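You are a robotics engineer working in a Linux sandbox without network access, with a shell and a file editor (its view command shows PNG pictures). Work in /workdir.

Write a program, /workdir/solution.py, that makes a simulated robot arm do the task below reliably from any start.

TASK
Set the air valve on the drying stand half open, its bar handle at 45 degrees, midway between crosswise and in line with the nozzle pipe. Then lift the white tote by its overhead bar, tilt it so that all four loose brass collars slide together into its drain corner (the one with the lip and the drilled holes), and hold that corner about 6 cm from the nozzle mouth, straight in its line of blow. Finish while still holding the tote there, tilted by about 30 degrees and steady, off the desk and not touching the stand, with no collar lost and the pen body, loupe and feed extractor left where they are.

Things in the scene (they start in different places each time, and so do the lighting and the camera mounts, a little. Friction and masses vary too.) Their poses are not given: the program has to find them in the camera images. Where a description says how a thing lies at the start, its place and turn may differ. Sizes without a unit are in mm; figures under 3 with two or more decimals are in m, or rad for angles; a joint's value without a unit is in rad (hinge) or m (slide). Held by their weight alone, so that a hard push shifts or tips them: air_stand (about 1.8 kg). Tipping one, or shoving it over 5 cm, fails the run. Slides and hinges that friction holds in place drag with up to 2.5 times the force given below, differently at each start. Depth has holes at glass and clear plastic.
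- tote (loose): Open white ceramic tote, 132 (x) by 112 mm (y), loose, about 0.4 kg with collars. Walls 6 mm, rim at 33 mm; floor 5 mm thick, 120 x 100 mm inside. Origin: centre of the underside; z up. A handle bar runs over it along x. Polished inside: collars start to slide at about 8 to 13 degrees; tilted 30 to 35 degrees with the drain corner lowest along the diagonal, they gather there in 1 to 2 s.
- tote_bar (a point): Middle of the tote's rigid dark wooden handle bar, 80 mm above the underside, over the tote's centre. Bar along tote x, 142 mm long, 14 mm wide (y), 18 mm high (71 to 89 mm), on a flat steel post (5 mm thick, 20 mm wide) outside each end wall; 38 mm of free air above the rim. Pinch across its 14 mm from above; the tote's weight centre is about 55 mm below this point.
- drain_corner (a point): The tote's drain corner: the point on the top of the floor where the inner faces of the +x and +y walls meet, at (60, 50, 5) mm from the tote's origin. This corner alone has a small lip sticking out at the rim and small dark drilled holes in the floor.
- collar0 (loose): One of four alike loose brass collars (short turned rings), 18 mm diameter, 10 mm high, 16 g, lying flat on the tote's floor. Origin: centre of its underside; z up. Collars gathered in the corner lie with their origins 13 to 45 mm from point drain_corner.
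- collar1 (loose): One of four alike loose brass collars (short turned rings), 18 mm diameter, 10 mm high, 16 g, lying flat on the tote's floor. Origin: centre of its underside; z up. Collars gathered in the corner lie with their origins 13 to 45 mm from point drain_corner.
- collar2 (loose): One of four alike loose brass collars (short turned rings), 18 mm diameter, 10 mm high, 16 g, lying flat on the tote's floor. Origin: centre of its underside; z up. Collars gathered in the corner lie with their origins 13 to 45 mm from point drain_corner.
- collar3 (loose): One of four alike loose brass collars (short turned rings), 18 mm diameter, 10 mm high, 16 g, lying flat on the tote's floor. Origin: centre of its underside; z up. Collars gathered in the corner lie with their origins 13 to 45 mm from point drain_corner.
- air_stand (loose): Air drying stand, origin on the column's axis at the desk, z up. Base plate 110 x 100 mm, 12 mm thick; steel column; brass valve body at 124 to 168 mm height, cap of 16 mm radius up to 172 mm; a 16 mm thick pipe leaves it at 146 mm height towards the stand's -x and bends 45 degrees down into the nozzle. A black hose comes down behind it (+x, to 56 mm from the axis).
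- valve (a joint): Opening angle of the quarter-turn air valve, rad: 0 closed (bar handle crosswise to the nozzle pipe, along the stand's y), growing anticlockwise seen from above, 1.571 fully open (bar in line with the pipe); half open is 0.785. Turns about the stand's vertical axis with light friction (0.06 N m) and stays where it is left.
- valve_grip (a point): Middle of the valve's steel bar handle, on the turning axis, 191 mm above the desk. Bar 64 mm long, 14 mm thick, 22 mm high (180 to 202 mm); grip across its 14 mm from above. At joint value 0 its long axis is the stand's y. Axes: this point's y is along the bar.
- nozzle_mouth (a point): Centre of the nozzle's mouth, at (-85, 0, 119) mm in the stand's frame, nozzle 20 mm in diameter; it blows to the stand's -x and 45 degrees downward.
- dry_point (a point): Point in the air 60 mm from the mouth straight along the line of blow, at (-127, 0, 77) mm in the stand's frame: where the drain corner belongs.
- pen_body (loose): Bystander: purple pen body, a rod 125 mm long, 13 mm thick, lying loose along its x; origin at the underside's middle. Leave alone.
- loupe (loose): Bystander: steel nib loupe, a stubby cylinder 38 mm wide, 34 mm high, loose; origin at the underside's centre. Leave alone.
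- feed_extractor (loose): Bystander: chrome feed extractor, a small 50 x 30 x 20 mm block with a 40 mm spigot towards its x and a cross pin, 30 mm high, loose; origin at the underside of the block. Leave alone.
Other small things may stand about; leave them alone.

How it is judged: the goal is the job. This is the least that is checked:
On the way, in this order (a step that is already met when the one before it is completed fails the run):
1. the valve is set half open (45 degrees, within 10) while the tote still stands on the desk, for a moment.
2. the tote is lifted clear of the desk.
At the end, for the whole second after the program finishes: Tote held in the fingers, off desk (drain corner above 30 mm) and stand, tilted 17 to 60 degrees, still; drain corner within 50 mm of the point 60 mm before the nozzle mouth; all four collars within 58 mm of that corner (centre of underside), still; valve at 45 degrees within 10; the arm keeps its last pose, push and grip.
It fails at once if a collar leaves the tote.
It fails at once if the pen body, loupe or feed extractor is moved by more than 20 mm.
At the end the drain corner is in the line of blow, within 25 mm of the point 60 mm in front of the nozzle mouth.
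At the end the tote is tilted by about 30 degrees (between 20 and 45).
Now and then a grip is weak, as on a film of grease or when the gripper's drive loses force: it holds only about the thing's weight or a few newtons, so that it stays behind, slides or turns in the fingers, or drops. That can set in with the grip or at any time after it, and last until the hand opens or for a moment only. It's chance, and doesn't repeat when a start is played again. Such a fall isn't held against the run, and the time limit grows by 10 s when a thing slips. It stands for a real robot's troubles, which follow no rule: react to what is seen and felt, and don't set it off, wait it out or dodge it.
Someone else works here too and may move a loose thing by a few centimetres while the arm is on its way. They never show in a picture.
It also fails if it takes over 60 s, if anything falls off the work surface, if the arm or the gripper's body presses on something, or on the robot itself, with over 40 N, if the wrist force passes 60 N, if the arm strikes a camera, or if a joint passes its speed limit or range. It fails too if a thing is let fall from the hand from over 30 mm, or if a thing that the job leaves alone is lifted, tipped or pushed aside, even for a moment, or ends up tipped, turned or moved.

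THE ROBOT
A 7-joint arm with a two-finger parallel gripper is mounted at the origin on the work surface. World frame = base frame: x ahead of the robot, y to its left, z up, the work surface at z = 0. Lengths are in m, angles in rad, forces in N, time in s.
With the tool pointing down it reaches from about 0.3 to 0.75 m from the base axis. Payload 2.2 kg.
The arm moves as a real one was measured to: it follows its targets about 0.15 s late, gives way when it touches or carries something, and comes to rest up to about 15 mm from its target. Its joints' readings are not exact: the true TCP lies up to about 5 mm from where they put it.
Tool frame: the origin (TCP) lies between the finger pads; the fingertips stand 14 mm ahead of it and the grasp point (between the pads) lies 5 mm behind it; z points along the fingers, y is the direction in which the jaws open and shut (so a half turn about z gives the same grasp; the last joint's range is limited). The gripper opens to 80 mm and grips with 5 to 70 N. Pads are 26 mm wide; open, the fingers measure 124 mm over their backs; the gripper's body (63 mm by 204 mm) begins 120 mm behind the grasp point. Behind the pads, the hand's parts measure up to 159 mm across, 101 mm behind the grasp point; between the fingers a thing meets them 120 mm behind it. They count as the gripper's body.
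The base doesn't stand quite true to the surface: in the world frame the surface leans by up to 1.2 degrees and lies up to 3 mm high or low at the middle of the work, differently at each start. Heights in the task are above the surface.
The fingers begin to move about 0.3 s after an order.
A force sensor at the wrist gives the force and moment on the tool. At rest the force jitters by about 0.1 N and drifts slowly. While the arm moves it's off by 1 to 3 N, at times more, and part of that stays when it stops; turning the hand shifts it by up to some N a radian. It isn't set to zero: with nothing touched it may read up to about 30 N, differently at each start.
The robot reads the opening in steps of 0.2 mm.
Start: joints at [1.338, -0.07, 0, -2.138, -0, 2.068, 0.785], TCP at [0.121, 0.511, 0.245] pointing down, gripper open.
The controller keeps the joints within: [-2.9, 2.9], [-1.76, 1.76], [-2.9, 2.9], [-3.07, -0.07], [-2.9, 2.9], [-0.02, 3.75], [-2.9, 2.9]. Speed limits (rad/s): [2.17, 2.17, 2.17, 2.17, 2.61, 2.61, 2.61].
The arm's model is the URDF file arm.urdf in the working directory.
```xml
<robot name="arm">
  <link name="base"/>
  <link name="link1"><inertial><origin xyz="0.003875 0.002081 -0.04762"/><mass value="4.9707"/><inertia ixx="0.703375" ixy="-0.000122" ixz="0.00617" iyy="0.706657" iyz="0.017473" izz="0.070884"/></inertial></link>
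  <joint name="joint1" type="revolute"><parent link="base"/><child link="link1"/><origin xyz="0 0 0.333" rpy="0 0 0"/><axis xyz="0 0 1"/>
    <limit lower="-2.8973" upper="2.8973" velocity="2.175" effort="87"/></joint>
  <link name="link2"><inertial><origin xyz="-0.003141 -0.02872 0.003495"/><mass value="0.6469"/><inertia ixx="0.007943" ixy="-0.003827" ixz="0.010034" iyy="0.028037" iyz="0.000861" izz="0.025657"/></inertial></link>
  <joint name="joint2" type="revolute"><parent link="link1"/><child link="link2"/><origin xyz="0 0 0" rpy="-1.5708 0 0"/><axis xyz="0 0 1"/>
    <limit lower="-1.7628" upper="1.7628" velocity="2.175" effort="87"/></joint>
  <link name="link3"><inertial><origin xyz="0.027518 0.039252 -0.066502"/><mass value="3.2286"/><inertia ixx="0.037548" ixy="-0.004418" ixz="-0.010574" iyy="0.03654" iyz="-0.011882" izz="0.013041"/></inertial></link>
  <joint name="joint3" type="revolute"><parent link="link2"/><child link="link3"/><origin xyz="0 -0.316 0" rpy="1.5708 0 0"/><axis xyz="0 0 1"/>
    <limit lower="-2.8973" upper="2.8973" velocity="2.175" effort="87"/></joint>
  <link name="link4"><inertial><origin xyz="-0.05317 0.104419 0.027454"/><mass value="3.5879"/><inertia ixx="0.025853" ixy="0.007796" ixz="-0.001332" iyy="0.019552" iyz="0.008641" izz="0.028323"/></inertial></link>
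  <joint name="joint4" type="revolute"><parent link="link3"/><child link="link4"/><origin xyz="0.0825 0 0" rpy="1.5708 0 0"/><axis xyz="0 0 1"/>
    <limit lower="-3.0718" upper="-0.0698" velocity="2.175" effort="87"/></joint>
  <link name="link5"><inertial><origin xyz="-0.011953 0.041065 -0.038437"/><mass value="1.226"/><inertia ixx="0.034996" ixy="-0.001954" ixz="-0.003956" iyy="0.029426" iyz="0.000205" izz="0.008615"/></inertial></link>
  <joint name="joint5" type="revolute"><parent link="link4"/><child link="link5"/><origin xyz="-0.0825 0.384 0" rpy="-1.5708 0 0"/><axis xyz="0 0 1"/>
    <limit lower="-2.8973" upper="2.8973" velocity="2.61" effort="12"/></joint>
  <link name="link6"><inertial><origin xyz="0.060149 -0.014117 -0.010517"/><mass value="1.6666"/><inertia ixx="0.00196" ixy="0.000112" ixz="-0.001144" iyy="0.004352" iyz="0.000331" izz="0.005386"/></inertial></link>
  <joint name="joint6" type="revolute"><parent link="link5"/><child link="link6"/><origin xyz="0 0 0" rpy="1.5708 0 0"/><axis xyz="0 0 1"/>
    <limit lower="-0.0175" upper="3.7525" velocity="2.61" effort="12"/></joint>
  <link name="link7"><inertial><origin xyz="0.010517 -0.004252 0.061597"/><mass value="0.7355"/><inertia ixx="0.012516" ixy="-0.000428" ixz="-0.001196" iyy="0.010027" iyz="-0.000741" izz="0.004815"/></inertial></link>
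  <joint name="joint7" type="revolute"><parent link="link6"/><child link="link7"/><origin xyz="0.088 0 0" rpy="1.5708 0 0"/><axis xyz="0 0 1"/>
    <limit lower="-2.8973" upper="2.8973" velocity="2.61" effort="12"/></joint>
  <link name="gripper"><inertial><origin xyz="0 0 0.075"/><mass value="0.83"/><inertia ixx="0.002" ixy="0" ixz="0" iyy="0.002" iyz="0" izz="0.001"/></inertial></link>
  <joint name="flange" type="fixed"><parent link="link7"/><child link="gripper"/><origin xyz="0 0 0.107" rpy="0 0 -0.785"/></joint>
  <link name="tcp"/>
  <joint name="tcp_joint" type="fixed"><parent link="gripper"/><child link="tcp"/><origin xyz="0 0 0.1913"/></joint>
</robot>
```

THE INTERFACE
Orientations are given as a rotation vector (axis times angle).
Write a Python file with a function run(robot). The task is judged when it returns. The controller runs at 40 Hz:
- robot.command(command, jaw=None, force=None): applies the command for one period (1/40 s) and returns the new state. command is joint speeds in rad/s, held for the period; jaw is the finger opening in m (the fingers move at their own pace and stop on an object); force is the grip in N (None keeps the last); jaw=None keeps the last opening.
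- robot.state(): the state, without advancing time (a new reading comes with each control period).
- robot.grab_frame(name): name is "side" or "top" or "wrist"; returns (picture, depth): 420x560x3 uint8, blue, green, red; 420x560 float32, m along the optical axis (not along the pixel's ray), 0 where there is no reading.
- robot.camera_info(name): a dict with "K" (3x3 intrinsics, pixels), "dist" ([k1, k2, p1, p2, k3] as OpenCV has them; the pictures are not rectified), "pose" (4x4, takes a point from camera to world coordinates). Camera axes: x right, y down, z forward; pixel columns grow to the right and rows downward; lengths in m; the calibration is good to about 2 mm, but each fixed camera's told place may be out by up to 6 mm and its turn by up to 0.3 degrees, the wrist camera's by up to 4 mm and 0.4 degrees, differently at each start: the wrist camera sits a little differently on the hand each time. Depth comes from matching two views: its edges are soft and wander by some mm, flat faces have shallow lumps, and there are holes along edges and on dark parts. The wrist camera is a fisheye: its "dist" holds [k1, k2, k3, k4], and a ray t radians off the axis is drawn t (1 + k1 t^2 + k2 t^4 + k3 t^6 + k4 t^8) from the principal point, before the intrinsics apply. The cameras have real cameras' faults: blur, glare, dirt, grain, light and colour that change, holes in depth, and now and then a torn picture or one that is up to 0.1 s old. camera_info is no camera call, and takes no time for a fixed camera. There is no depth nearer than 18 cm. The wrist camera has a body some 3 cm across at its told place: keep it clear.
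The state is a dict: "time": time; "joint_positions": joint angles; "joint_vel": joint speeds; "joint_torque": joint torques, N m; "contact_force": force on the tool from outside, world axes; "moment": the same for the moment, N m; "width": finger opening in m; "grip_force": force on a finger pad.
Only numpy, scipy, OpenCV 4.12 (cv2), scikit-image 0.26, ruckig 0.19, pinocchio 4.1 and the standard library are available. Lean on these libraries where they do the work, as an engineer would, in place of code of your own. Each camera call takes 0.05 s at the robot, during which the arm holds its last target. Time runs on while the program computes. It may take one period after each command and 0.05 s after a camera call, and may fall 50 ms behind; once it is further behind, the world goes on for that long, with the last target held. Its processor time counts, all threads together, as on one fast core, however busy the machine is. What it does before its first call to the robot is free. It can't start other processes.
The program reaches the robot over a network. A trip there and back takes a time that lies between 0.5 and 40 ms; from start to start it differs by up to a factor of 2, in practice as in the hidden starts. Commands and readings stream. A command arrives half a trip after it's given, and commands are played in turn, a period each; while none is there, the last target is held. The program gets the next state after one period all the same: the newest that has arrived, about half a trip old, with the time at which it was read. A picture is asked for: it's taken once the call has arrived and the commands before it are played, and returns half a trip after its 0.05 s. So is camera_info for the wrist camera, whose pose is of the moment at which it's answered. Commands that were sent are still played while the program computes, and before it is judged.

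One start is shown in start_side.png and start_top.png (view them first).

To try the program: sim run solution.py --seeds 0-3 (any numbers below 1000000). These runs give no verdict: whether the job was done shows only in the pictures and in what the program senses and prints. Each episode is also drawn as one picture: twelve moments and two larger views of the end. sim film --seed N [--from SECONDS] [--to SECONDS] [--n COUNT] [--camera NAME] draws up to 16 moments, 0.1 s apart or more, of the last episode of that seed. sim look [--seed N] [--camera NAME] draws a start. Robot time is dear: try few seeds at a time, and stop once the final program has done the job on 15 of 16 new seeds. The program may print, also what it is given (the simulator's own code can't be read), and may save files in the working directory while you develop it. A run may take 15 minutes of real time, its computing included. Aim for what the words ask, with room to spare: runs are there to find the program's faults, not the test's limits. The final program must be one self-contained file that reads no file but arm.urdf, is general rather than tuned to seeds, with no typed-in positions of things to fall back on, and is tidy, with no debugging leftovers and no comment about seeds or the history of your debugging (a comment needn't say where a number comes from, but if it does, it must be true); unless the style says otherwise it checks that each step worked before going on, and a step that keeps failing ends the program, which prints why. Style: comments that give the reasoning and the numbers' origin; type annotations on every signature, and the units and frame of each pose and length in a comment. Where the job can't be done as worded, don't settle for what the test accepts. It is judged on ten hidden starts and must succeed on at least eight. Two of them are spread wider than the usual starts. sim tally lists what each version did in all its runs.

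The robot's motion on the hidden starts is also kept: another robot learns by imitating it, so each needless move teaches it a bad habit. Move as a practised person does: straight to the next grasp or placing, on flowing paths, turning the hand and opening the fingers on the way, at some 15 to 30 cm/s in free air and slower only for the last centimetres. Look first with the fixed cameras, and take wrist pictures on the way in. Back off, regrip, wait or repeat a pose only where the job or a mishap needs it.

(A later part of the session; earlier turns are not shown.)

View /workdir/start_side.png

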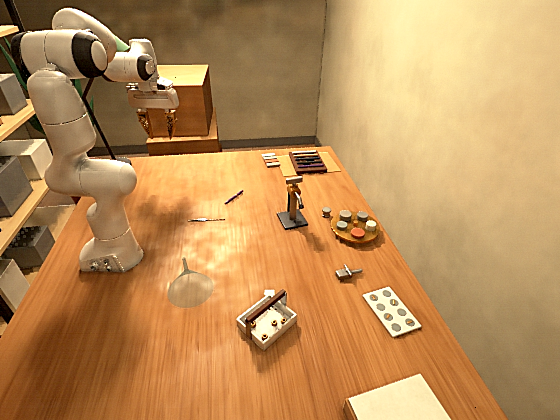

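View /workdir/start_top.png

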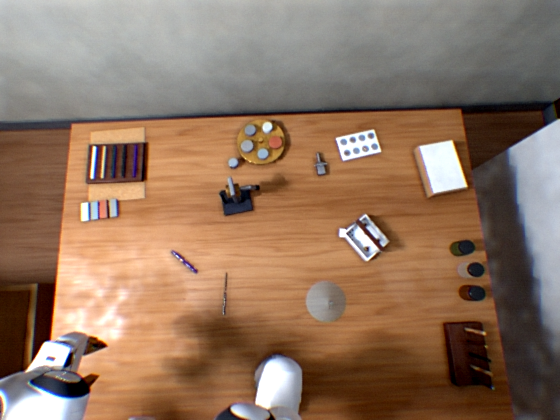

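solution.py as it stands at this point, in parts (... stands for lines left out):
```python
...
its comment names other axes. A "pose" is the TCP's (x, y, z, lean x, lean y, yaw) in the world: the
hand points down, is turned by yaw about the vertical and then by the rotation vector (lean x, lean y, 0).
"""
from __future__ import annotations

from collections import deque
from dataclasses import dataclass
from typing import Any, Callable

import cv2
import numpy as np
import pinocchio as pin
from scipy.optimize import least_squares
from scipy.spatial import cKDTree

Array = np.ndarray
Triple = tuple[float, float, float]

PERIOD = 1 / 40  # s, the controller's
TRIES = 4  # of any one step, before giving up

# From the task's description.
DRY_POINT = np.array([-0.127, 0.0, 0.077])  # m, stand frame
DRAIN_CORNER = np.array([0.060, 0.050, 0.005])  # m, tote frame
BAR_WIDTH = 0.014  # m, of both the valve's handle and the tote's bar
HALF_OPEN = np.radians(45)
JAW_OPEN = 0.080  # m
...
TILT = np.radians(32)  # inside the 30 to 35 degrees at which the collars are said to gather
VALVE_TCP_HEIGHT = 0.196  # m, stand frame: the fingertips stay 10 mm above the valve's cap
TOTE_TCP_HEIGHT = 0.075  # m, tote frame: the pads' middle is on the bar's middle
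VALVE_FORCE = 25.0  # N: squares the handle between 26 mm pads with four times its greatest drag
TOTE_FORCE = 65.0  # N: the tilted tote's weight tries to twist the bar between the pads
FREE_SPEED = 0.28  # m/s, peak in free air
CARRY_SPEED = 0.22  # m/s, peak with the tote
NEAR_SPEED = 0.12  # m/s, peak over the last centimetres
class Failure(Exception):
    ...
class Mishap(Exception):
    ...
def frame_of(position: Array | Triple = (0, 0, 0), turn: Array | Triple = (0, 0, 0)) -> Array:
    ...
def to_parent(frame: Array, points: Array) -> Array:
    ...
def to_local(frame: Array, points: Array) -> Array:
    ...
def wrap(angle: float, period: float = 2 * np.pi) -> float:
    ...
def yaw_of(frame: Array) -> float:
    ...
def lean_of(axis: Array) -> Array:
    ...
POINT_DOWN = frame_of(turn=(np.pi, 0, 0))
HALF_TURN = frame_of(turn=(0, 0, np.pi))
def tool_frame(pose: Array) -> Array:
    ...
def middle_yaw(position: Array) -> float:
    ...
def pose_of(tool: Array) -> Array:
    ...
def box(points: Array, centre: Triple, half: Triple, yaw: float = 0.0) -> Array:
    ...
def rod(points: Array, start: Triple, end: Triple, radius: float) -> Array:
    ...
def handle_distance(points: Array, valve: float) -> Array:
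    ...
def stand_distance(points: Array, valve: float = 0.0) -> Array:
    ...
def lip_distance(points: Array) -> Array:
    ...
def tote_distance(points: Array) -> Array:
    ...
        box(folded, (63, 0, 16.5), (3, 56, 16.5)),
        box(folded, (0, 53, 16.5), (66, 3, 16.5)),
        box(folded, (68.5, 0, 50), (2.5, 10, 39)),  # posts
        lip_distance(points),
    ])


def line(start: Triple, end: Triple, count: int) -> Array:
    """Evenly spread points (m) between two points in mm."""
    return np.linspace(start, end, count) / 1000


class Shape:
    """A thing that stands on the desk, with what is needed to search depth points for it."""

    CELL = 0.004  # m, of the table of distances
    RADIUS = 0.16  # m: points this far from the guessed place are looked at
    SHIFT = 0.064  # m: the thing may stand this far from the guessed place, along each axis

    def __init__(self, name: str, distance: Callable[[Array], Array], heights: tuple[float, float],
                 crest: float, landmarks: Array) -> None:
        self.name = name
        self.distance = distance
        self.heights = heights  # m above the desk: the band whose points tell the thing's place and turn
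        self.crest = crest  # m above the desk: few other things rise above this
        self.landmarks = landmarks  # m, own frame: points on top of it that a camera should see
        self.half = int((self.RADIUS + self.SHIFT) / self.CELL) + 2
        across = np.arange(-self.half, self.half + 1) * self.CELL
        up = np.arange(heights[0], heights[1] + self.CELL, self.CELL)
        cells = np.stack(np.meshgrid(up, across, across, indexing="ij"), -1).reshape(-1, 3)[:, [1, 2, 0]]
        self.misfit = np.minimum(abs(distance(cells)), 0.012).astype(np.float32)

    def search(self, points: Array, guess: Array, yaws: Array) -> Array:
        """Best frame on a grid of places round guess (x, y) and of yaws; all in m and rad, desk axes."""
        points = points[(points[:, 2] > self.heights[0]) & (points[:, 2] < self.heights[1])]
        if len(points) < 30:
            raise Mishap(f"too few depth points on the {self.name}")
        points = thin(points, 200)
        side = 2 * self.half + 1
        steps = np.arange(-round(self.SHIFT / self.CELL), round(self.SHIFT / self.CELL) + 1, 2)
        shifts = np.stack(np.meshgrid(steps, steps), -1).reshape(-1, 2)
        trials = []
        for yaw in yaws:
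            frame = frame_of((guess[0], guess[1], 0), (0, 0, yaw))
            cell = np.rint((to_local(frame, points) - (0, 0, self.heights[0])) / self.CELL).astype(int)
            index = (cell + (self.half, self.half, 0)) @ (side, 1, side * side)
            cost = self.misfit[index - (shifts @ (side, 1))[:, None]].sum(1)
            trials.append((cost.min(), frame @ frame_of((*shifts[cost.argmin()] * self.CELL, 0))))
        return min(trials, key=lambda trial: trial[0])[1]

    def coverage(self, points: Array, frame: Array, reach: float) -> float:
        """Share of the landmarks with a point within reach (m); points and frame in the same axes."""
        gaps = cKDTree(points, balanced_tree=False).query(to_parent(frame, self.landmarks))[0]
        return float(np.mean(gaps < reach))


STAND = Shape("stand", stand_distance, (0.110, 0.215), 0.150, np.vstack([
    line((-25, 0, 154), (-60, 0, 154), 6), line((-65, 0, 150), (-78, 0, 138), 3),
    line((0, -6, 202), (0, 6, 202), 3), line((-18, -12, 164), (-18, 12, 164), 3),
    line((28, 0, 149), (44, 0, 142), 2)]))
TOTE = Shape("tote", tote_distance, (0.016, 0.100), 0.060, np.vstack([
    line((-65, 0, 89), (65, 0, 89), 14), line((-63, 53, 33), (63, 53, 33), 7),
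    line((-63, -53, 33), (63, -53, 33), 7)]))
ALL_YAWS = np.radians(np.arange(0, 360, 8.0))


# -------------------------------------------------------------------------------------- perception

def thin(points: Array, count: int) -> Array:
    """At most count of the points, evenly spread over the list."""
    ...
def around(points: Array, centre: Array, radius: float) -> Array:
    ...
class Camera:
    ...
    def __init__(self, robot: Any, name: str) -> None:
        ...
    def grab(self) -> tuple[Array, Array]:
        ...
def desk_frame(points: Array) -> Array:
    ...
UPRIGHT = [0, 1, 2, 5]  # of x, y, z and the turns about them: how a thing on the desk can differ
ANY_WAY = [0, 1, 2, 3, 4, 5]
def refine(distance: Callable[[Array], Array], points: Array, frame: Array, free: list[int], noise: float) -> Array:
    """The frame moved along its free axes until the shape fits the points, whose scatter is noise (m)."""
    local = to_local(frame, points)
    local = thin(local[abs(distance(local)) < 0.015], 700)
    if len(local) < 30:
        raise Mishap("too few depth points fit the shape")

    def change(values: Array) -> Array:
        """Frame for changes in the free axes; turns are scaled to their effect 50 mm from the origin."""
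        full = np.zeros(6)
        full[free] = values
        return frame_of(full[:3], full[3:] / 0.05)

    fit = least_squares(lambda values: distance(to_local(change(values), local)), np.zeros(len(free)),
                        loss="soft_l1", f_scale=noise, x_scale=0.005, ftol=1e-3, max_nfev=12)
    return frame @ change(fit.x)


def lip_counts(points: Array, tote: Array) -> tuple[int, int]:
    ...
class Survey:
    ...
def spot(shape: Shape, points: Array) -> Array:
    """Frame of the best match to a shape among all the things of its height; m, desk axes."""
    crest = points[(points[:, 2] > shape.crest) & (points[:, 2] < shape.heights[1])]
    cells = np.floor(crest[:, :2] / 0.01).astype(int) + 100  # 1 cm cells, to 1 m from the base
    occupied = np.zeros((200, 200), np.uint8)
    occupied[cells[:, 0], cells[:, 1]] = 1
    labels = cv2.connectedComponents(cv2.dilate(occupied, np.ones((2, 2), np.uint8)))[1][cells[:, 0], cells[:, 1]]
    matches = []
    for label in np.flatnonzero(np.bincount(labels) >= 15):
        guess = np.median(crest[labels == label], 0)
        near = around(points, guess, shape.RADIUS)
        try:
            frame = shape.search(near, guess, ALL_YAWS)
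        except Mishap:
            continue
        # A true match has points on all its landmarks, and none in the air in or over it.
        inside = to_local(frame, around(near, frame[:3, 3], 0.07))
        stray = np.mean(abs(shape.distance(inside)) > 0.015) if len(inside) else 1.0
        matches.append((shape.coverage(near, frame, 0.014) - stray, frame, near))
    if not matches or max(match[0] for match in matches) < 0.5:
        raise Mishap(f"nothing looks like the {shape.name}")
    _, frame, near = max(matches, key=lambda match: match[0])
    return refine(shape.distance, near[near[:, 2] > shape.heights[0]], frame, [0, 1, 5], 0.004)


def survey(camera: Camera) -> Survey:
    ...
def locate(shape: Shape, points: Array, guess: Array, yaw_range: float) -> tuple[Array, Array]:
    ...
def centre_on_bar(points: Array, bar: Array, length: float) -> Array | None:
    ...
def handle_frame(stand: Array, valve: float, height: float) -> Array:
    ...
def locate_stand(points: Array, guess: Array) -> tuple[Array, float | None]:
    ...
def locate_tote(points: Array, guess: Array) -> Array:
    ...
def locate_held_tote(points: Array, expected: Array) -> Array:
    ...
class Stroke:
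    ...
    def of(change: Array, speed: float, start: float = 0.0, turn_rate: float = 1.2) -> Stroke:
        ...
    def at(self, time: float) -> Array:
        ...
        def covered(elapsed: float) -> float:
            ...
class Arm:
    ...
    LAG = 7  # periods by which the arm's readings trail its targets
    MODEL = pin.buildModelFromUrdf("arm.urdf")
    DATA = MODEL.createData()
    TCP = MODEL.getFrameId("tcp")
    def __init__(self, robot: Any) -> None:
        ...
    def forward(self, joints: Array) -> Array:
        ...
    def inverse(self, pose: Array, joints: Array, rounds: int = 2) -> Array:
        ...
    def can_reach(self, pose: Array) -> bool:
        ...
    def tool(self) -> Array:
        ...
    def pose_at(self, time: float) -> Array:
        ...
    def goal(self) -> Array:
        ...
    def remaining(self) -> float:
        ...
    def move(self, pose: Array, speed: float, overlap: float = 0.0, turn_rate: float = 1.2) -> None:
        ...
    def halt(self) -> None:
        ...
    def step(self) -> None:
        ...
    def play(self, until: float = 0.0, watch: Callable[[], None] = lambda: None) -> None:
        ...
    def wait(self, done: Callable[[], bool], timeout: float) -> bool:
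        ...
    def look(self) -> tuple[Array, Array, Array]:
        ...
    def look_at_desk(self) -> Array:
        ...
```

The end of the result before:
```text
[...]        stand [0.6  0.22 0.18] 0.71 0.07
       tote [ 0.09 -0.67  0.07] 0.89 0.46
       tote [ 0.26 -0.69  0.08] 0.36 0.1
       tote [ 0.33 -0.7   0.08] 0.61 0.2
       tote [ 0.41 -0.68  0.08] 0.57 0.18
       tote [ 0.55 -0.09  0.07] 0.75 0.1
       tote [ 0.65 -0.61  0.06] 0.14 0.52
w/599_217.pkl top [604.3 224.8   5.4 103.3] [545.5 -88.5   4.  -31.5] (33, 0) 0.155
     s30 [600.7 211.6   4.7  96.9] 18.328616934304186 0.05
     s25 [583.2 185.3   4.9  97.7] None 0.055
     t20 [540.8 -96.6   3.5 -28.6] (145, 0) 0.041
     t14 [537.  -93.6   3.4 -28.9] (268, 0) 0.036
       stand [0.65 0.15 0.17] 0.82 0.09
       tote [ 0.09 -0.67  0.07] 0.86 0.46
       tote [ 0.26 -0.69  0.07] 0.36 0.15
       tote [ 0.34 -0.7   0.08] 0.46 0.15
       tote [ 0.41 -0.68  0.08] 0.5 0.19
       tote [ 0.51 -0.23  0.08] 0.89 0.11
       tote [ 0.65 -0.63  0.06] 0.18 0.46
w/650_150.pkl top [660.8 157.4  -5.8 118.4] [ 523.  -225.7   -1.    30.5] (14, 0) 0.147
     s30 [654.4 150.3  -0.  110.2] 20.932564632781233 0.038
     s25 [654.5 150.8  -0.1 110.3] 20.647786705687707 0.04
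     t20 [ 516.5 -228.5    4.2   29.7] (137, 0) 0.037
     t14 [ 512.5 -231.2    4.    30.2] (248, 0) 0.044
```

```bash
cd /workdir; cat > t2.py <<'E'
import pickle,glob,numpy as np,cv2,solution as S
from scipy.spatial import cKDTree
class R:
    def __init__(s,d): s.d=d
    def camera_info(s,n): return s.d[n+"_info"]
    def grab_frame(s,n): return s.d[n][0]
o=S.Shape.coverage
def cov(self,P,F,r):
    g=cKDTree(P).query(S.to_parent(F,self.landmarks))[0]
    if self is S.TOTE:
        L=S.to_local(F,S.around(P,F[:3,3],.1));C=L[L[:,2]>.06]
        print("  ",F[:2,3].round(2),"bar",np.mean(g[:14]<.014).round(2),np.mean(g[:14]<.02).round(2),"rim",np.mean(g[14:]<.014).round(2),np.mean(g[14:]<.02).round(2),"crest on",np.mean(S.tote_distance(C)<.006).round(2),np.mean(S.tote_distance(C)<.01).round(2),"barh",np.percentile(C[:,2],70).round(3),len(C))
    return o(self,P,F,r)
S.Shape.coverage=cov
for f in ["w/444_316.pkl","w/599_217.pkl","data/c0.pkl","data/c2.pkl"]:
    d=pickle.load(open(f,"rb"))
    for n in("top","side"):
        print(f,n)
        try:S.survey(S.Camera(R(d),n))
        except S.Mishap as e:print(e)
E
python t2.py
```

```text
w/444_316.pkl top
   [ 0.08 -0.66] bar 0.71 0.93 rim 1.0 1.0 crest on 0.34 0.48 barh 0.096 210
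   [ 0.19 -0.68] bar 0.36 0.43 rim 0.29 0.43 crest on 0.54 0.73 barh 0.077 194
   [ 0.3 -0.7] bar 0.64 0.86 rim 0.29 0.5 crest on 0.55 0.7 barh 0.077 379
   [ 0.35 -0.7 ] bar 0.64 0.79 rim 0.36 0.43 crest on 0.5 0.66 barh 0.078 374
   [ 0.47 -0.11] bar 0.93 1.0 rim 0.29 0.64 crest on 0.81 0.96 barh 0.078 114
   [0.5  0.34] bar 0.14 0.21 rim 0.5 0.57 crest on 0.04 0.05 barh 0.181 308
   [ 0.66 -0.67] bar 0.0 0.0 rim 0.36 0.43 crest on 0.35 0.87 barh 0.063 31
nothing looks like the tote
w/444_316.pkl side
   [ 0.48 -0.1 ] bar 1.0 1.0 rim 0.64 0.93 crest on 0.9 0.98 barh 0.081 163
   [0.44 0.38] bar 0.57 0.57 rim 0.21 0.5 crest on 0.16 0.2 barh 0.166 204
w/599_217.pkl top
   [ 0.08 -0.66] bar 0.79 1.0 rim 1.0 1.0 crest on 0.38 0.54 barh 0.09 192
   [ 0.21 -0.68] bar 0.43 0.5 rim 0.29 0.43 crest on 0.55 0.72 barh 0.079 217
   [ 0.3 -0.7] bar 0.79 1.0 rim 0.43 0.5 crest on 0.52 0.67 barh 0.079 378
   [ 0.35 -0.7 ] bar 0.64 0.86 rim 0.5 0.5 crest on 0.41 0.55 barh 0.079 432
   [ 0.55 -0.09] bar 1.0 1.0 rim 0.5 1.0 crest on 0.9 0.99 barh 0.077 100
   [ 0.68 -0.66] bar 0.0 0.0 rim 0.29 0.36 crest on 0.11 0.23 barh 0.063 47
w/599_217.pkl side
   [ 0.54 -0.08] bar 1.0 1.0 rim 0.71 0.86 crest on 0.87 0.94 barh 0.08 180
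   [0.55 0.26] bar 0.21 0.29 rim 0.29 0.36 crest on 0.14 0.19 barh 0.166 212
data/c0.pkl top
   [ 0.08 -0.66] bar 0.79 1.0 rim 1.0 1.0 crest on 0.42 0.58 barh 0.09 211
   [ 0.2  -0.68] bar 0.29 0.43 rim 0.43 0.57 crest on 0.6 0.74 barh 0.078 238
   [ 0.3 -0.7] bar 0.79 0.93 rim 0.5 0.5 crest on 0.56 0.68 barh 0.078 348
   [ 0.37 -0.69] bar 0.86 0.93 rim 0.5 0.5 crest on 0.6 0.78 barh 0.08 285
   [ 0.48 -0.32] bar 1.0 1.0 rim 0.86 1.0 crest on 0.89 0.98 barh 0.081 131
   [0.56 0.32] bar 0.14 0.21 rim 0.5 0.71 crest on 0.05 0.06 barh 0.172 325
data/c0.pkl side
   [ 0.48 -0.31] bar 1.0 1.0 rim 1.0 1.0 crest on 0.9 0.95 barh 0.085 325
   [0.58 0.33] bar 0.21 0.21 rim 0.29 0.57 crest on 0.09 0.11 barh 0.165 235
   [ 0.69 -0.63] bar 0.0 0.0 rim 0.36 0.43 crest on 0.0 0.19 barh 0.061 100
data/c2.pkl top
   [ 0.08 -0.66] bar 0.71 1.0 rim 1.0 1.0 crest on 0.39 0.54 barh 0.089 152
   [ 0.09 -0.66] bar 0.71 1.0 rim 1.0 1.0 crest on 0.36 0.49 barh 0.089 152
   [ 0.19 -0.67] bar 0.29 0.5 rim 0.5 0.5 crest on 0.46 0.58 barh 0.08 149
   [ 0.37 -0.7 ] bar 0.64 0.93 rim 0.43 0.5 crest on 0.55 0.68 barh 0.077 292
   [ 0.38 -0.69] bar 0.64 0.86 rim 0.43 0.5 crest on 0.56 0.74 barh 0.077 285
   [ 0.55 -0.25] bar 1.0 1.0 rim 0.57 1.0 crest on 0.84 0.96 barh 0.078 129
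   [ 0.68 -0.67] bar 0.0 0.0 rim 0.29 0.29 crest on 0.29 0.57 barh 0.063 21
data/c2.pkl side
   [0.42 0.3 ] bar 0.29 0.29 rim 0.14 0.29 crest on 0.12 0.15 barh 0.167 205
   [ 0.55 -0.24] bar 1.0 1.0 rim 1.0 1.0 crest on 0.9 0.94 barh 0.082 230
   [ 0.69 -0.63] bar 0.0 0.0 rim 0.29 0.36 crest on 0.0 0.0 barh 0.061 43
```

```bash
cd /workdir; python - <<'E'
s=open("solution.py").read()
a=s.index("        # A true match has");b=s.index("    _, frame, near = max(matches")
s=s[:a]+'''        # A true match has points on all its landmarks, and no high points beside its shape.
        high = to_local(frame, around(near[near[:, 2] > shape.crest], frame[:3, 3], 0.1))
        explained = np.sum(shape.distance(high) < 0.009) / max(len(high), 1)
        matches.append((shape.coverage(near, frame, 0.02) * explained, frame, near))
    if not matches or max(match[0] for match in matches) < 0.55:
'''+'''        raise Mishap(f"nothing looks like the {shape.name}")
'''+s[b:]
s=s.replace("ftol=1e-3, max_nfev=12","ftol=1e-4, max_nfev=15")
s=s.replace('''def line(start''','''def hand_distance(points: Array) -> Array:
    """The closed hand and its camera, tool frame."""
    return np.minimum.reduce([
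        box(points, (0, 0, -45), (14, 32, 59)),  # fingers
        box(points, (0, 0, -112), (25, 80, 14)),  # their mounts
        box(points, (0, 0, -170), (32, 102, 45)),  # body
        box(points, (70, 15, -171), (18, 18, 18)),  # camera
    ])


def line(start''')
s=s.replace('''ALL_YAWS =''','''# m, stand frame: the places on the stand that a passing tote or hand would meet first.
STAND_OUTLINE = np.vstack([
    STAND.landmarks, line((-92, 0, 126), (-78, 0, 112), 3), line((-85, -10, 119), (-85, 10, 119), 2),
    line((0, 0, 20), (0, 0, 170), 8), line((56, 0, 20), (56, 0, 130), 6), line((-23, 23, 202), (23, -23, 202), 5)])
ALL_YAWS =''')
s+='''

# ---------------------------------------------------------------------------------------- grasping

def attempt(what: str, action: Callable[[], Result]) -> Result:
    """The action's result, after trying it again on each mishap; a Failure if it keeps going wrong."""
    for _ in range(TRIES):
        try:
            return action()
        except Mishap as mishap:
            print(f"{what}: {mishap}")
    raise Failure(f"{what} went wrong {TRIES} times")


def raised(pose: Array, rise: float, back: float = 0.0) -> Array:
    """The pose moved up by rise (m) and by back (m) away from the camera's side of the hand."""
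    return pose + (-back * np.cos(pose[5]), -back * np.sin(pose[5]), rise, 0, 0, 0)


def viewpoint(grasp: Array) -> Array:
    """The pose for the last look before a grasp pose: the fingertips are 2 to 3 cm over the bar, and
    far enough back along it that their shadow in the depth picture misses most of it."""
    return raised(grasp, 0.050, 0.022)


def approach(arm: Arm, grasp: Array) -> None:
    """Go to the viewpoint of a grasp pose with the hand open, coming in from above."""
    arm.jaw = JAW_OPEN
    here, view = arm.goal(), viewpoint(grasp)
    if np.linalg.norm((view - here)[:2]) < 0.09:
        if here[2] < view[2] - 0.01:  # the fingers may be beside the bar: out of there first
            arm.move(raised(here, view[2] - here[2]), FREE_SPEED)
        arm.move(view, NEAR_SPEED, overlap=0.2)
        arm.play()
        arm.wait(lambda: False, 0.15)
        return
    # Sideways motion ends 0.3 s before the descent does, so that a late picture can't mislead across the bar.
    drop = max(here[2] - view[2], 0.03)
    arm.move(raised(view, drop), FREE_SPEED, overlap=0.3)
    descent = Stroke.of(view - arm.goal(), CARRY_SPEED)
    arm.move(view, CARRY_SPEED, overlap=min(descent.duration - 0.3, arm.remaining() / 2))
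    arm.play()


def close_in(arm: Arm, guess: Array, sight: Callable[[Array], tuple[Array, bool]]) -> Array:
    """Approach a guessed grasp pose and return the one seen from there.

    From wrist points (m, world), sight gives the grasp pose and whether the view was a full one.
    """
    for _ in range(TRIES):
        approach(arm, guess)
        grasp, full = attempt("looking", lambda: sight(arm.look_at_desk()))
        if full and np.linalg.norm((grasp - guess)[:2]) < 0.022 and abs(grasp[5] - guess[5]) < 0.45:
            return grasp
        guess = grasp  # it has been moved: look again from right above it
    raise Mishap("no steady view of the bar")


def holds_bar(arm: Arm) -> bool:
    """Whether the fingers are as far apart as a bar that lies flat between them."""
    return abs(arm.state["width"] - BAR_WIDTH) < 0.003


def release(arm: Arm) -> None:
    """Open the fingers and wait until they are clear of the bar."""
    arm.jaw = JAW_OPEN
    if not arm.wait(lambda: arm.state["width"] > BAR_WIDTH + 0.008, 1.5):
        raise Failure("the fingers don't open")
    arm.trimming = True


def pinch(arm: Arm, grasp: Array, force: float) -> None:
    """From the viewpoint, go down to a grasp pose and close the fingers on the bar with a force (N)."""
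    unloaded = np.array(arm.state["contact_force"])

    def watch() -> None:
        """Stop if the fingers land on something. Motion alone shifts the reading by 3 N and more."""
        if np.linalg.norm(arm.state["contact_force"] - unloaded) > 9.0:
            raise Mishap("the fingers met something on the way down")

    try:
        arm.move(grasp, NEAR_SPEED)
        arm.play(0.55, watch)
        arm.jaw, arm.force = 0.0, force  # they take about 1 s to get to the bar; the hand is there first
        arm.play(0.0, watch)
        arm.wait(lambda: arm.state["width"] < BAR_WIDTH + 0.010, 1.5)
        arm.trimming = False
        if not arm.wait(lambda: holds_bar(arm) and arm.state["grip_force"] > 0.7 * force, 0.8):
            raise Mishap(f"no firm grip ({arm.state['width'] * 1000:.0f} mm, {arm.state['grip_force']:.0f} N)")
    except Mishap:
        arm.halt()
        release(arm)
        raise


# ------------------------------------------------------------------------------------------ the job

class Job:
    """The steps of the task, and what is known of the scene between them."""

    def __init__(self, robot: Any) -> None:
        cameras = cycle(("top", "side"))
        self.scene = attempt("finding the things", lambda: survey(Camera(robot, next(cameras))))
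        self.arm = Arm(robot)
        self.stand, self.tote = self.scene.stand, self.scene.tote  # frames, as last seen on the desk
        self.valve = np.radians(10)  # until the wrist camera has seen it: closed or a little open
        self.held = np.eye(4)  # the tote's frame in tool axes, once it is gripped
        self.heading = 0.0  # rad, from the stand's x to the tilted tote's way downhill
        clutter = to_parent(self.scene.desk, self.scene.points[self.scene.points[:, 2] > 0.025])
        others = ((tote_distance(to_local(self.tote, clutter)) > 0.03)
                  & (stand_distance(to_local(self.stand, clutter)) > 0.04))
        self.clutter = clutter[others]  # m, world

    # The valve.

    def valve_grasp(self, valve: float) -> Array:
        """The pose that holds the handle at an angle (rad), with the camera on the side away from the base."""
        halfway = handle_frame(self.stand, HALF_OPEN / 2, VALVE_TCP_HEIGHT)
        flip = np.eye(4) if halfway[:2, 0] @ halfway[:2, 3] > -0.1 else HALF_TURN
        return pose_of(handle_frame(self.stand, valve, VALVE_TCP_HEIGHT) @ flip @ POINT_DOWN)

    def sight_valve(self, points: Array) -> tuple[Array, bool]:
        """Update the stand and valve from wrist points (m, world); the grasp pose, and whether the handle showed."""
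        self.stand, valve = locate_stand(points, self.stand)
        self.valve = self.valve if valve is None else valve
        return self.valve_grasp(self.valve), valve is not None

    def set_valve(self) -> None:
        """Turn the handle to half open, let go, and check it on the way up."""
        arm = self.arm
        grasp = close_in(arm, self.valve_grasp(self.valve), self.sight_valve)
        pinch(arm, grasp, VALVE_FORCE)
        # Closing has drawn the hand onto the handle. Turning about where it is now, and not about
        # where it was sent, leaves no side force: 5 N at this height would rock the stand.
        turned = raised(grasp, 0.0)
        turned[:2] = arm.tool()[:2, 3]
        turned[5] += HALF_OPEN - self.valve
        arm.move(turned, NEAR_SPEED)
        arm.play()
        arm.wait(lambda: abs(wrap(pose_of(arm.tool())[5] - turned[5])) < np.radians(4), 0.5)
        felt = self.valve + wrap(pose_of(arm.tool())[5] - grasp[5]) if holds_bar(arm) else None
        release(arm)
        arm.move(viewpoint(turned), CARRY_SPEED)
        arm.play(0.1)
        stand, seen = attempt("looking", lambda: locate_stand(arm.look_at_desk(), self.stand))
        print("DBG valve", np.degrees(self.valve), felt and np.degrees(felt), seen and np.degrees(seen), (stand-self.stand)[:3,3]*1000, np.degrees(yaw_of(stand)-yaw_of(self.stand)))
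        if np.linalg.norm(stand[:2, 3] - self.stand[:2, 3]) > 0.012:  # beyond the error of a picture taken in motion
            self.stand = stand
        if seen is None and felt is None:
            raise Mishap("the handle slipped and isn't seen")
        self.valve = felt if seen is None else seen
        if abs(self.valve - HALF_OPEN) > np.radians(5.5):
            raise Mishap(f"it stands at {np.degrees(self.valve):.0f} degrees")

    # The tote.

    def drying_frame(self, heading: float, tilt: float = TILT) -> Array:
        """The tote's frame with its drain corner at the dry point and lowest, by a tilt (rad) along the
        diagonal, which points at the stand but for a heading (rad)."""
        return (frame_of(to_parent(self.stand, DRY_POINT), (0, 0, yaw_of(self.stand) + heading))
                @ frame_of(turn=(0, tilt, 0))
                @ frame_of(turn=(0, 0, -np.arctan2(DRAIN_CORNER[1], DRAIN_CORNER[0]))) @ frame_of(-DRAIN_CORNER))

    def drying_pose(self, heading: float, back: float = 0.0) -> Array:
        """The hand's pose that puts the held tote there, or short of it by back (m) along the stand's x."""
        pose = pose_of(self.drying_frame(heading) @ np.linalg.inv(self.held))
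        pose[:2] -= back * self.stand[:2, 0]
        return pose

    def tote_grasp(self) -> Array:
        """The pose that holds the tote's bar. The camera goes over the drain corner's end if the last joint allows."""
        grip = frame_of((0, 0, TOTE_TCP_HEIGHT)) @ POINT_DOWN

        def twist(hold: Array) -> float:
            """The last joint's greatest turn (rad) from mid-range, here and at the nozzle."""
            poses = [pose_of(tote @ hold) for tote in (self.tote, self.drying_frame(0.0))]
            return max(abs(pose[5] - middle_yaw(pose)) for pose in poses)

        if twist(grip) > max(2.4, twist(HALF_TURN @ grip)):
            grip = HALF_TURN @ grip
        self.held = np.linalg.inv(grip)
        return pose_of(self.tote @ grip)

    def sight_tote(self, points: Array) -> tuple[Array, bool]:
        """Update the tote from wrist points (m, world); the grasp pose, for which any fit will do."""
        self.tote = locate_tote(points, self.tote)
        return self.tote_grasp(), True

    def clearance(self, poses: list[Array], obstacles: Array) -> float:
        """Least distance (m) from the hand and the held tote, over these poses, to obstacle points (m, world)."""
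        local = np.vstack([to_local(tool_frame(pose), around(obstacles, pose, 0.2)) for pose in poses])
        return float(np.minimum(hand_distance(local), tote_distance(to_local(self.held, local))).min(initial=1.0))

    def plan_carry(self, grasp: Array) -> tuple[Array, Array]:
        """From the grasp pose: the pose to lift to, and the pose short of the nozzle to carry to.

        The lowest and straightest clear way is taken, since a tote that slips should not fall far.
        """
        obstacles = np.vstack([to_parent(self.stand, STAND_OUTLINE), thin(self.clutter, 1500)])
        ways = []
        for heading in np.radians([0, -25, 25, -50, 50]):
            end = self.drying_pose(heading)
            if not self.arm.can_reach(end):
                continue
            for rise, back in product((0.065, 0.110, 0.160), (0.04, 0.09)):  # m
                top, short = raised(grasp, rise), self.drying_pose(heading, back)
                room = self.clearance([*np.linspace(top, short, 14), *np.linspace(short, end, 3)], obstacles)
                ways.append((room, heading, top, short))
                if room > 0.015:
                    self.heading = heading
                    print("DBG plan", room, heading, rise, back)
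                    return top, short
        if not ways or max(way[0] for way in ways) < 0.005:
            raise Failure("there is no clear way to the nozzle within the arm's reach")
        _, self.heading, top, short = max(ways, key=lambda way: way[0])
        print("DBG plan tight", _, self.heading)
        return top, short

    def watch_grip(self) -> None:
        """Raise a Mishap as soon as the fingers tell of a failing grip."""
        if not holds_bar(self.arm):
            raise Mishap("the bar has slipped from between the pads")
        if self.arm.state["grip_force"] < 0.3 * TOTE_FORCE:
            raise Mishap("the grip has gone weak")

    def hold(self, time: float) -> None:
        """Finish the path and hold still for a time (s), watching the grip."""
        self.arm.play(0.0, self.watch_grip)
        for _ in range(round(time / PERIOD)):
            self.arm.step()
            self.watch_grip()

    def check_in_hand(self, gripped: Array) -> tuple[Array, Array, Array]:
        """Update how the tote sits in the hand and return the look that told; a Mishap if it has
        slipped far from how it was gripped (frame, tool axes)."""
        picture, points, tool = self.arm.look()
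        try:
            self.held = locate_held_tote(points, gripped)
        except Mishap:  # one bad picture is no reason to let go
            picture, points, tool = self.arm.look()
            self.held = locate_held_tote(points, gripped)
        bar = to_parent(self.held, np.array([0, 0, TOTE_TCP_HEIGHT]))
        pivot = np.linalg.norm(pin.log3(self.held[:3, :3] @ gripped[:3, :3].T))
        print("DBG held", self.arm.state["time"], (bar * 1000).round(1), np.degrees(pin.log3(self.held[:3, :3] @ gripped[:3, :3].T)).round(1))
        if pivot > np.radians(10) or bar[2] > 0.014:
            raise Mishap("the tote has turned or slid in the fingers")
        return picture, points, tool

    def present(self, grasp: Array) -> None:
        """From the grasp pose, lift the tote, tilt it on the way and settle its corner at the dry point."""
        arm, gripped = self.arm, self.held
        top, short = self.plan_carry(grasp)
        arm.move(top, CARRY_SPEED)
        arm.move(short, CARRY_SPEED, overlap=0.35, turn_rate=0.8)
        arm.trimming = True
        arm.play(0.15, self.watch_grip)
        _, points, tool = self.check_in_hand(gripped)
        try:
            stand = locate_stand(to_parent(tool, points), self.stand)[0]
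            print("DBG stand", (stand-self.stand)[:3,3]*1000, np.degrees(yaw_of(stand)-yaw_of(self.stand)))
        except Mishap as m:
            print("DBG", m)
        arm.move(self.drying_pose(self.heading), NEAR_SPEED, overlap=0.3)
        for _ in range(3):
            self.hold(0.5)
            _, _, tool = self.check_in_hand(gripped)
            tote = tool @ self.held
            print("DBG end", (to_parent(tote, DRAIN_CORNER) - to_parent(self.stand, DRY_POINT)) * 1000, np.degrees(np.arccos(tote[2, 2])))

    def dry_tote(self) -> None:
        """Pick the tote up and present it."""
        grasp = close_in(self.arm, self.tote_grasp(), self.sight_tote)
        pinch(self.arm, grasp, TOTE_FORCE)
        try:
            self.present(grasp)
        except Mishap as m:
            self.arm.halt()
            self.arm.wait(lambda: False, 1.5)
            self.arm.look()
            raise Failure(str(m))


def run(robot: Any) -> None:
    """Do the job, or print why it can't be done."""
    try:
        job = Job(robot)
        attempt("setting the valve", job.set_valve)
        attempt("presenting the tote", job.dry_tote)
    except Failure as failure:
        print(f"Stopped: {failure}.")
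'''
s=s.replace("from typing import Any, Callable","from itertools import cycle, product\nfrom typing import Any, Callable, TypeVar").replace("Triple = tuple[float, float, float]","Triple = tuple[float, float, float]\nResult = TypeVar(\"Result\")")
open("solution.py","w").write(s)
E
cat > mkdev.sh <<'E'
# dev.py = solution.py plus a recorder
cp solution.py dev.py; cat >> dev.py <<'F'

_run=run
def run(robot):
    import pickle,hashlib
    np.set_printoptions(precision=1,suppress=True)
    class Rec:
        log=[];frames=[];info={}
        def command(s,c,jaw=None,force=None):
            st=robot.command(c,jaw=jaw,force=force);s.log.append((np.array(c),jaw,force,st));return st
        def state(s): return robot.state()
        def camera_info(s,n): s.info[n]=robot.camera_info(n);return s.info[n]
        def grab_frame(s,n):
            a=robot.state();f=robot.grab_frame(n);s.frames.append((n,f,a,robot.state()));return f
    r=Rec()
    try:_run(r)
    finally:
        k=hashlib.md5(r.info["top"]["pose"].tobytes()).hexdigest()[:5];print("rec",k)
        pickle.dump(dict(log=r.log,frames=r.frames,info=r.info),open(f"rec/{k}.pkl","wb"))
F
E
mkdir -p rec; OMP_NUM_THREADS=1 python t1.py | grep -v "^  "; sh mkdev.sh; sim run dev.py --seeds 10-13
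```

```text
data/c0.pkl top [519.6 289.6   1.8 124.1] [ 479.5 -314.8   -0.6  -28.9] (22, 0) 0.328
data/c1.pkl top [710.2 103.    3.   84.4] [ 507.5 -121.7    0.3    5.7] (25, 0) 0.341
data/c2.pkl top [473.1 263.5   4.1  95. ] [ 556.  -250.4   -3.   -54.3] (17, 0) 0.378
data/c3.pkl top [592.8 243.   -8.3 118.2] [ 568.  -301.6  -10.3   -2.2] (19, 2) 0.356
data/c4.pkl top [497.7 252.4   6.7 105.3] [ 596.8 -193.5    1.2   29.1] (23, 0) 0.325
data/c5.pkl top [592.9 377.2   5.5 112.6] [ 477.6 -296.4   -6.5  -56.3] (27, 1) 0.363
data/c6.pkl top [480.7 261.4  -1.7 123.2] [ 526.2 -131.    -1.9  -11.7] (35, 1) 0.368
data/c7.pkl top [605.7 199.   -5.4 102.7] [ 549.5 -159.5   -3.4  -25.8] (31, 2) 0.32
w/444_316.pkl top [446.4 316.1  -3.2 103.2] [ 473.6 -104.5    0.1  -35.7] (15, 0) 0.338
w/540_133.pkl top [543.1 137.8   3.2 105.3] [ 546.8 -301.1   -1.8   28.5] (28, 1) 0.329
w/582_300.pkl top [587.6 304.9   3.6 118.3] [ 562.4 -288.6    4.7  -18.5] (21, 0) 0.289
w/594_385.pkl top [601.1 389.9  -4.3  99.7] [ 537.  -202.7   -1.5  -23.7] (24, 1) 0.293
w/599_217.pkl top [604.3 224.7   5.4 103.2] [545.5 -88.5   4.  -31.5] (33, 0) 0.294
w/650_150.pkl top [660.8 157.4  -5.8 118.4] [ 522.9 -225.6   -1.    30.5] (14, 0) 0.265
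seed 10: ran (19.65 s, 0.13 s of it while the program computed)
  peaks (forces smoothed over 0.04 s; joint_speed as a share of its limit): {'wrist_N': 6.48, 'joint_speed': 0.42}
  printed:
    DBG valve 11.281217744359601 41.268556782618475 38.778917890170916 [-2.  -0.  -0.6] 4.494928966803469
    setting the valve: it stands at 39 degrees
    DBG valve 38.82863011367754 42.32322705729617 44.38280166618603 [-1.4 -1.2 -0.3] 1.2645773732212393
    DBG plan 0.02792577971643539 0.0 0.11 0.04
    DBG held 15.8 [ 0.5 -2.  -1.8] [-0.5 -0.7 -0.8]
    DBG too few depth points on the stand
    DBG held 17.1083 [ 0.4 -2.9 -1.7] [-0.6 -0.8  0.3]
    DBG end [ 1.7 -2.2  0.3] 32.707479623660014
    DBG held 17.6917 [ 0.7 -2.8 -1.7] [-0.4 -0.8 -0.5]
    DBG end [-0.2 -0.2 -0.6] 32.14801463110355
    DBG held 18.275 [ 0.4 -2.5 -1.7] [-0.5 -0.6 -0. ]
    DBG end [ 0.2 -0.3 -0.3] 32.04964889656848
    rec e265f
seed 11: ran (16.57 s, 0.08 s of it while the program computed)
  peaks (forces smoothed over 0.04 s; joint_speed as a share of its limit): {'wrist_N': 5.64, 'joint_speed': 0.44}
  printed:
    DBG valve 7.758025987747925 41.428356753752894 45.76605228645037 [ 3.  -2.1 -0.8] -0.06594714285996964
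    DBG plan 0.027425425061728542 0.0 0.11 0.04
    DBG held 12.7167 [-5.5  1.6 -0.2] [-0.2 -0.3 -0.3]
    DBG too few depth points on the stand
    DBG held 14.075 [-6.   1.2 -0.3] [-0.4 -0.4  1. ]
    DBG end [ 1.9 -0.9 -0.4] 32.40118110627498
    DBG held 14.6667 [-5.9  1.8 -0.2] [-0.4 -0.3 -0.5]
    DBG end [-0.1 -0.9 -0.7] 32.18428330974529
    DBG held 15.25 [-5.9  1.6 -0.3] [-0.3 -0.4  0.9]
    DBG end [ 1.2  0.4 -0.7] 32.1762058355928
    rec 39e71
seed 12: ran (21.37 s, 0.07 s of it while the program computed)
  peaks (forces smoothed over 0.04 s; joint_speed as a share of its limit): {'wrist_N': 5.89, 'joint_speed': 0.49}
  printed:
    DBG valve 2.160124869335782 41.00752142941111 27.202126400490787 [-2.7  3.4 -1.3] 15.242445062905537
    setting the valve: it stands at 27 degrees
    DBG valve 26.664862698906724 41.956931023137024 40.434727732883495 [ 0.8 -1.5  1.3] 4.756712111664985
    DBG plan 0.019271549246480363 -0.4363323129985824 0.11 0.04
    DBG held 17.5 [-6.4 -0.3  0. ] [ 0.1 -0.6  0.2]
    DBG too few depth points on the stand
    DBG held 18.8667 [-6.6  0.1  0. ] [ 0.3 -0.5 -0.4]
    DBG end [ 1.5 -2.9  0.7] 32.691818507400576
    DBG held 19.4583 [-6.4 -0.1 -0.1] [ 0.3 -0.7 -0.1]
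    DBG end [ 0.9 -2.6  1.1] 32.669342929331144
    DBG held 20.0583 [-5.9 -0.6  0. ] [ 0.1 -0.5 -0.1]
    DBG end [ 0.5 -1.4 -0.1] 32.33065021019634
    rec 7ca07
seed 13: ran (17.64 s, 0.06 s of it while the program computed)
  peaks (forces smoothed over 0.04 s; joint_speed as a share of its limit): {'wrist_N': 6.07, 'joint_speed': 0.39}; upsets: ['air_stand was moved 32 mm at 2.4 s']
  printed:
    DBG valve 17.023676916103604 41.27280123929092 41.56059969620118 [ 1.4 -0.9 -0.1] 0.4204762662872956
    DBG plan 0.01528987751808739 0.0 0.11 0.04
    DBG held 13.775 [-4.9  2.4  0.6] [-0.1 -0.6 -0.4]
    DBG too few depth points on the stand
    DBG held 15.1417 [-6.8  2.8  0.8] [-0.3 -0.4  0.2]
    DBG end [ 1.  -3.4  1. ] 32.43179342337937
    DBG held 15.7333 [-7.   2.6  0.6] [-0.2 -0.6  0.4]
    DBG end [-0.1 -2.1  0.4] 32.17765353977661
    DBG held 16.325 [-4.9  3.2  0.7] [-0.2 -0.6 -0.3]
    DBG end [ 0.6 -1.  -0.3] 32.16827927726198
    rec 27a28
seed 10 drawn, picture: /workdir/pics/film_18_10.png
seed 11 drawn, picture: /workdir/pics/film_18_11.png
seed 12 drawn, picture: /workdir/pics/film_18_12.png
seed 13 drawn, picture: /workdir/pics/film_18_13.png
4 run
```

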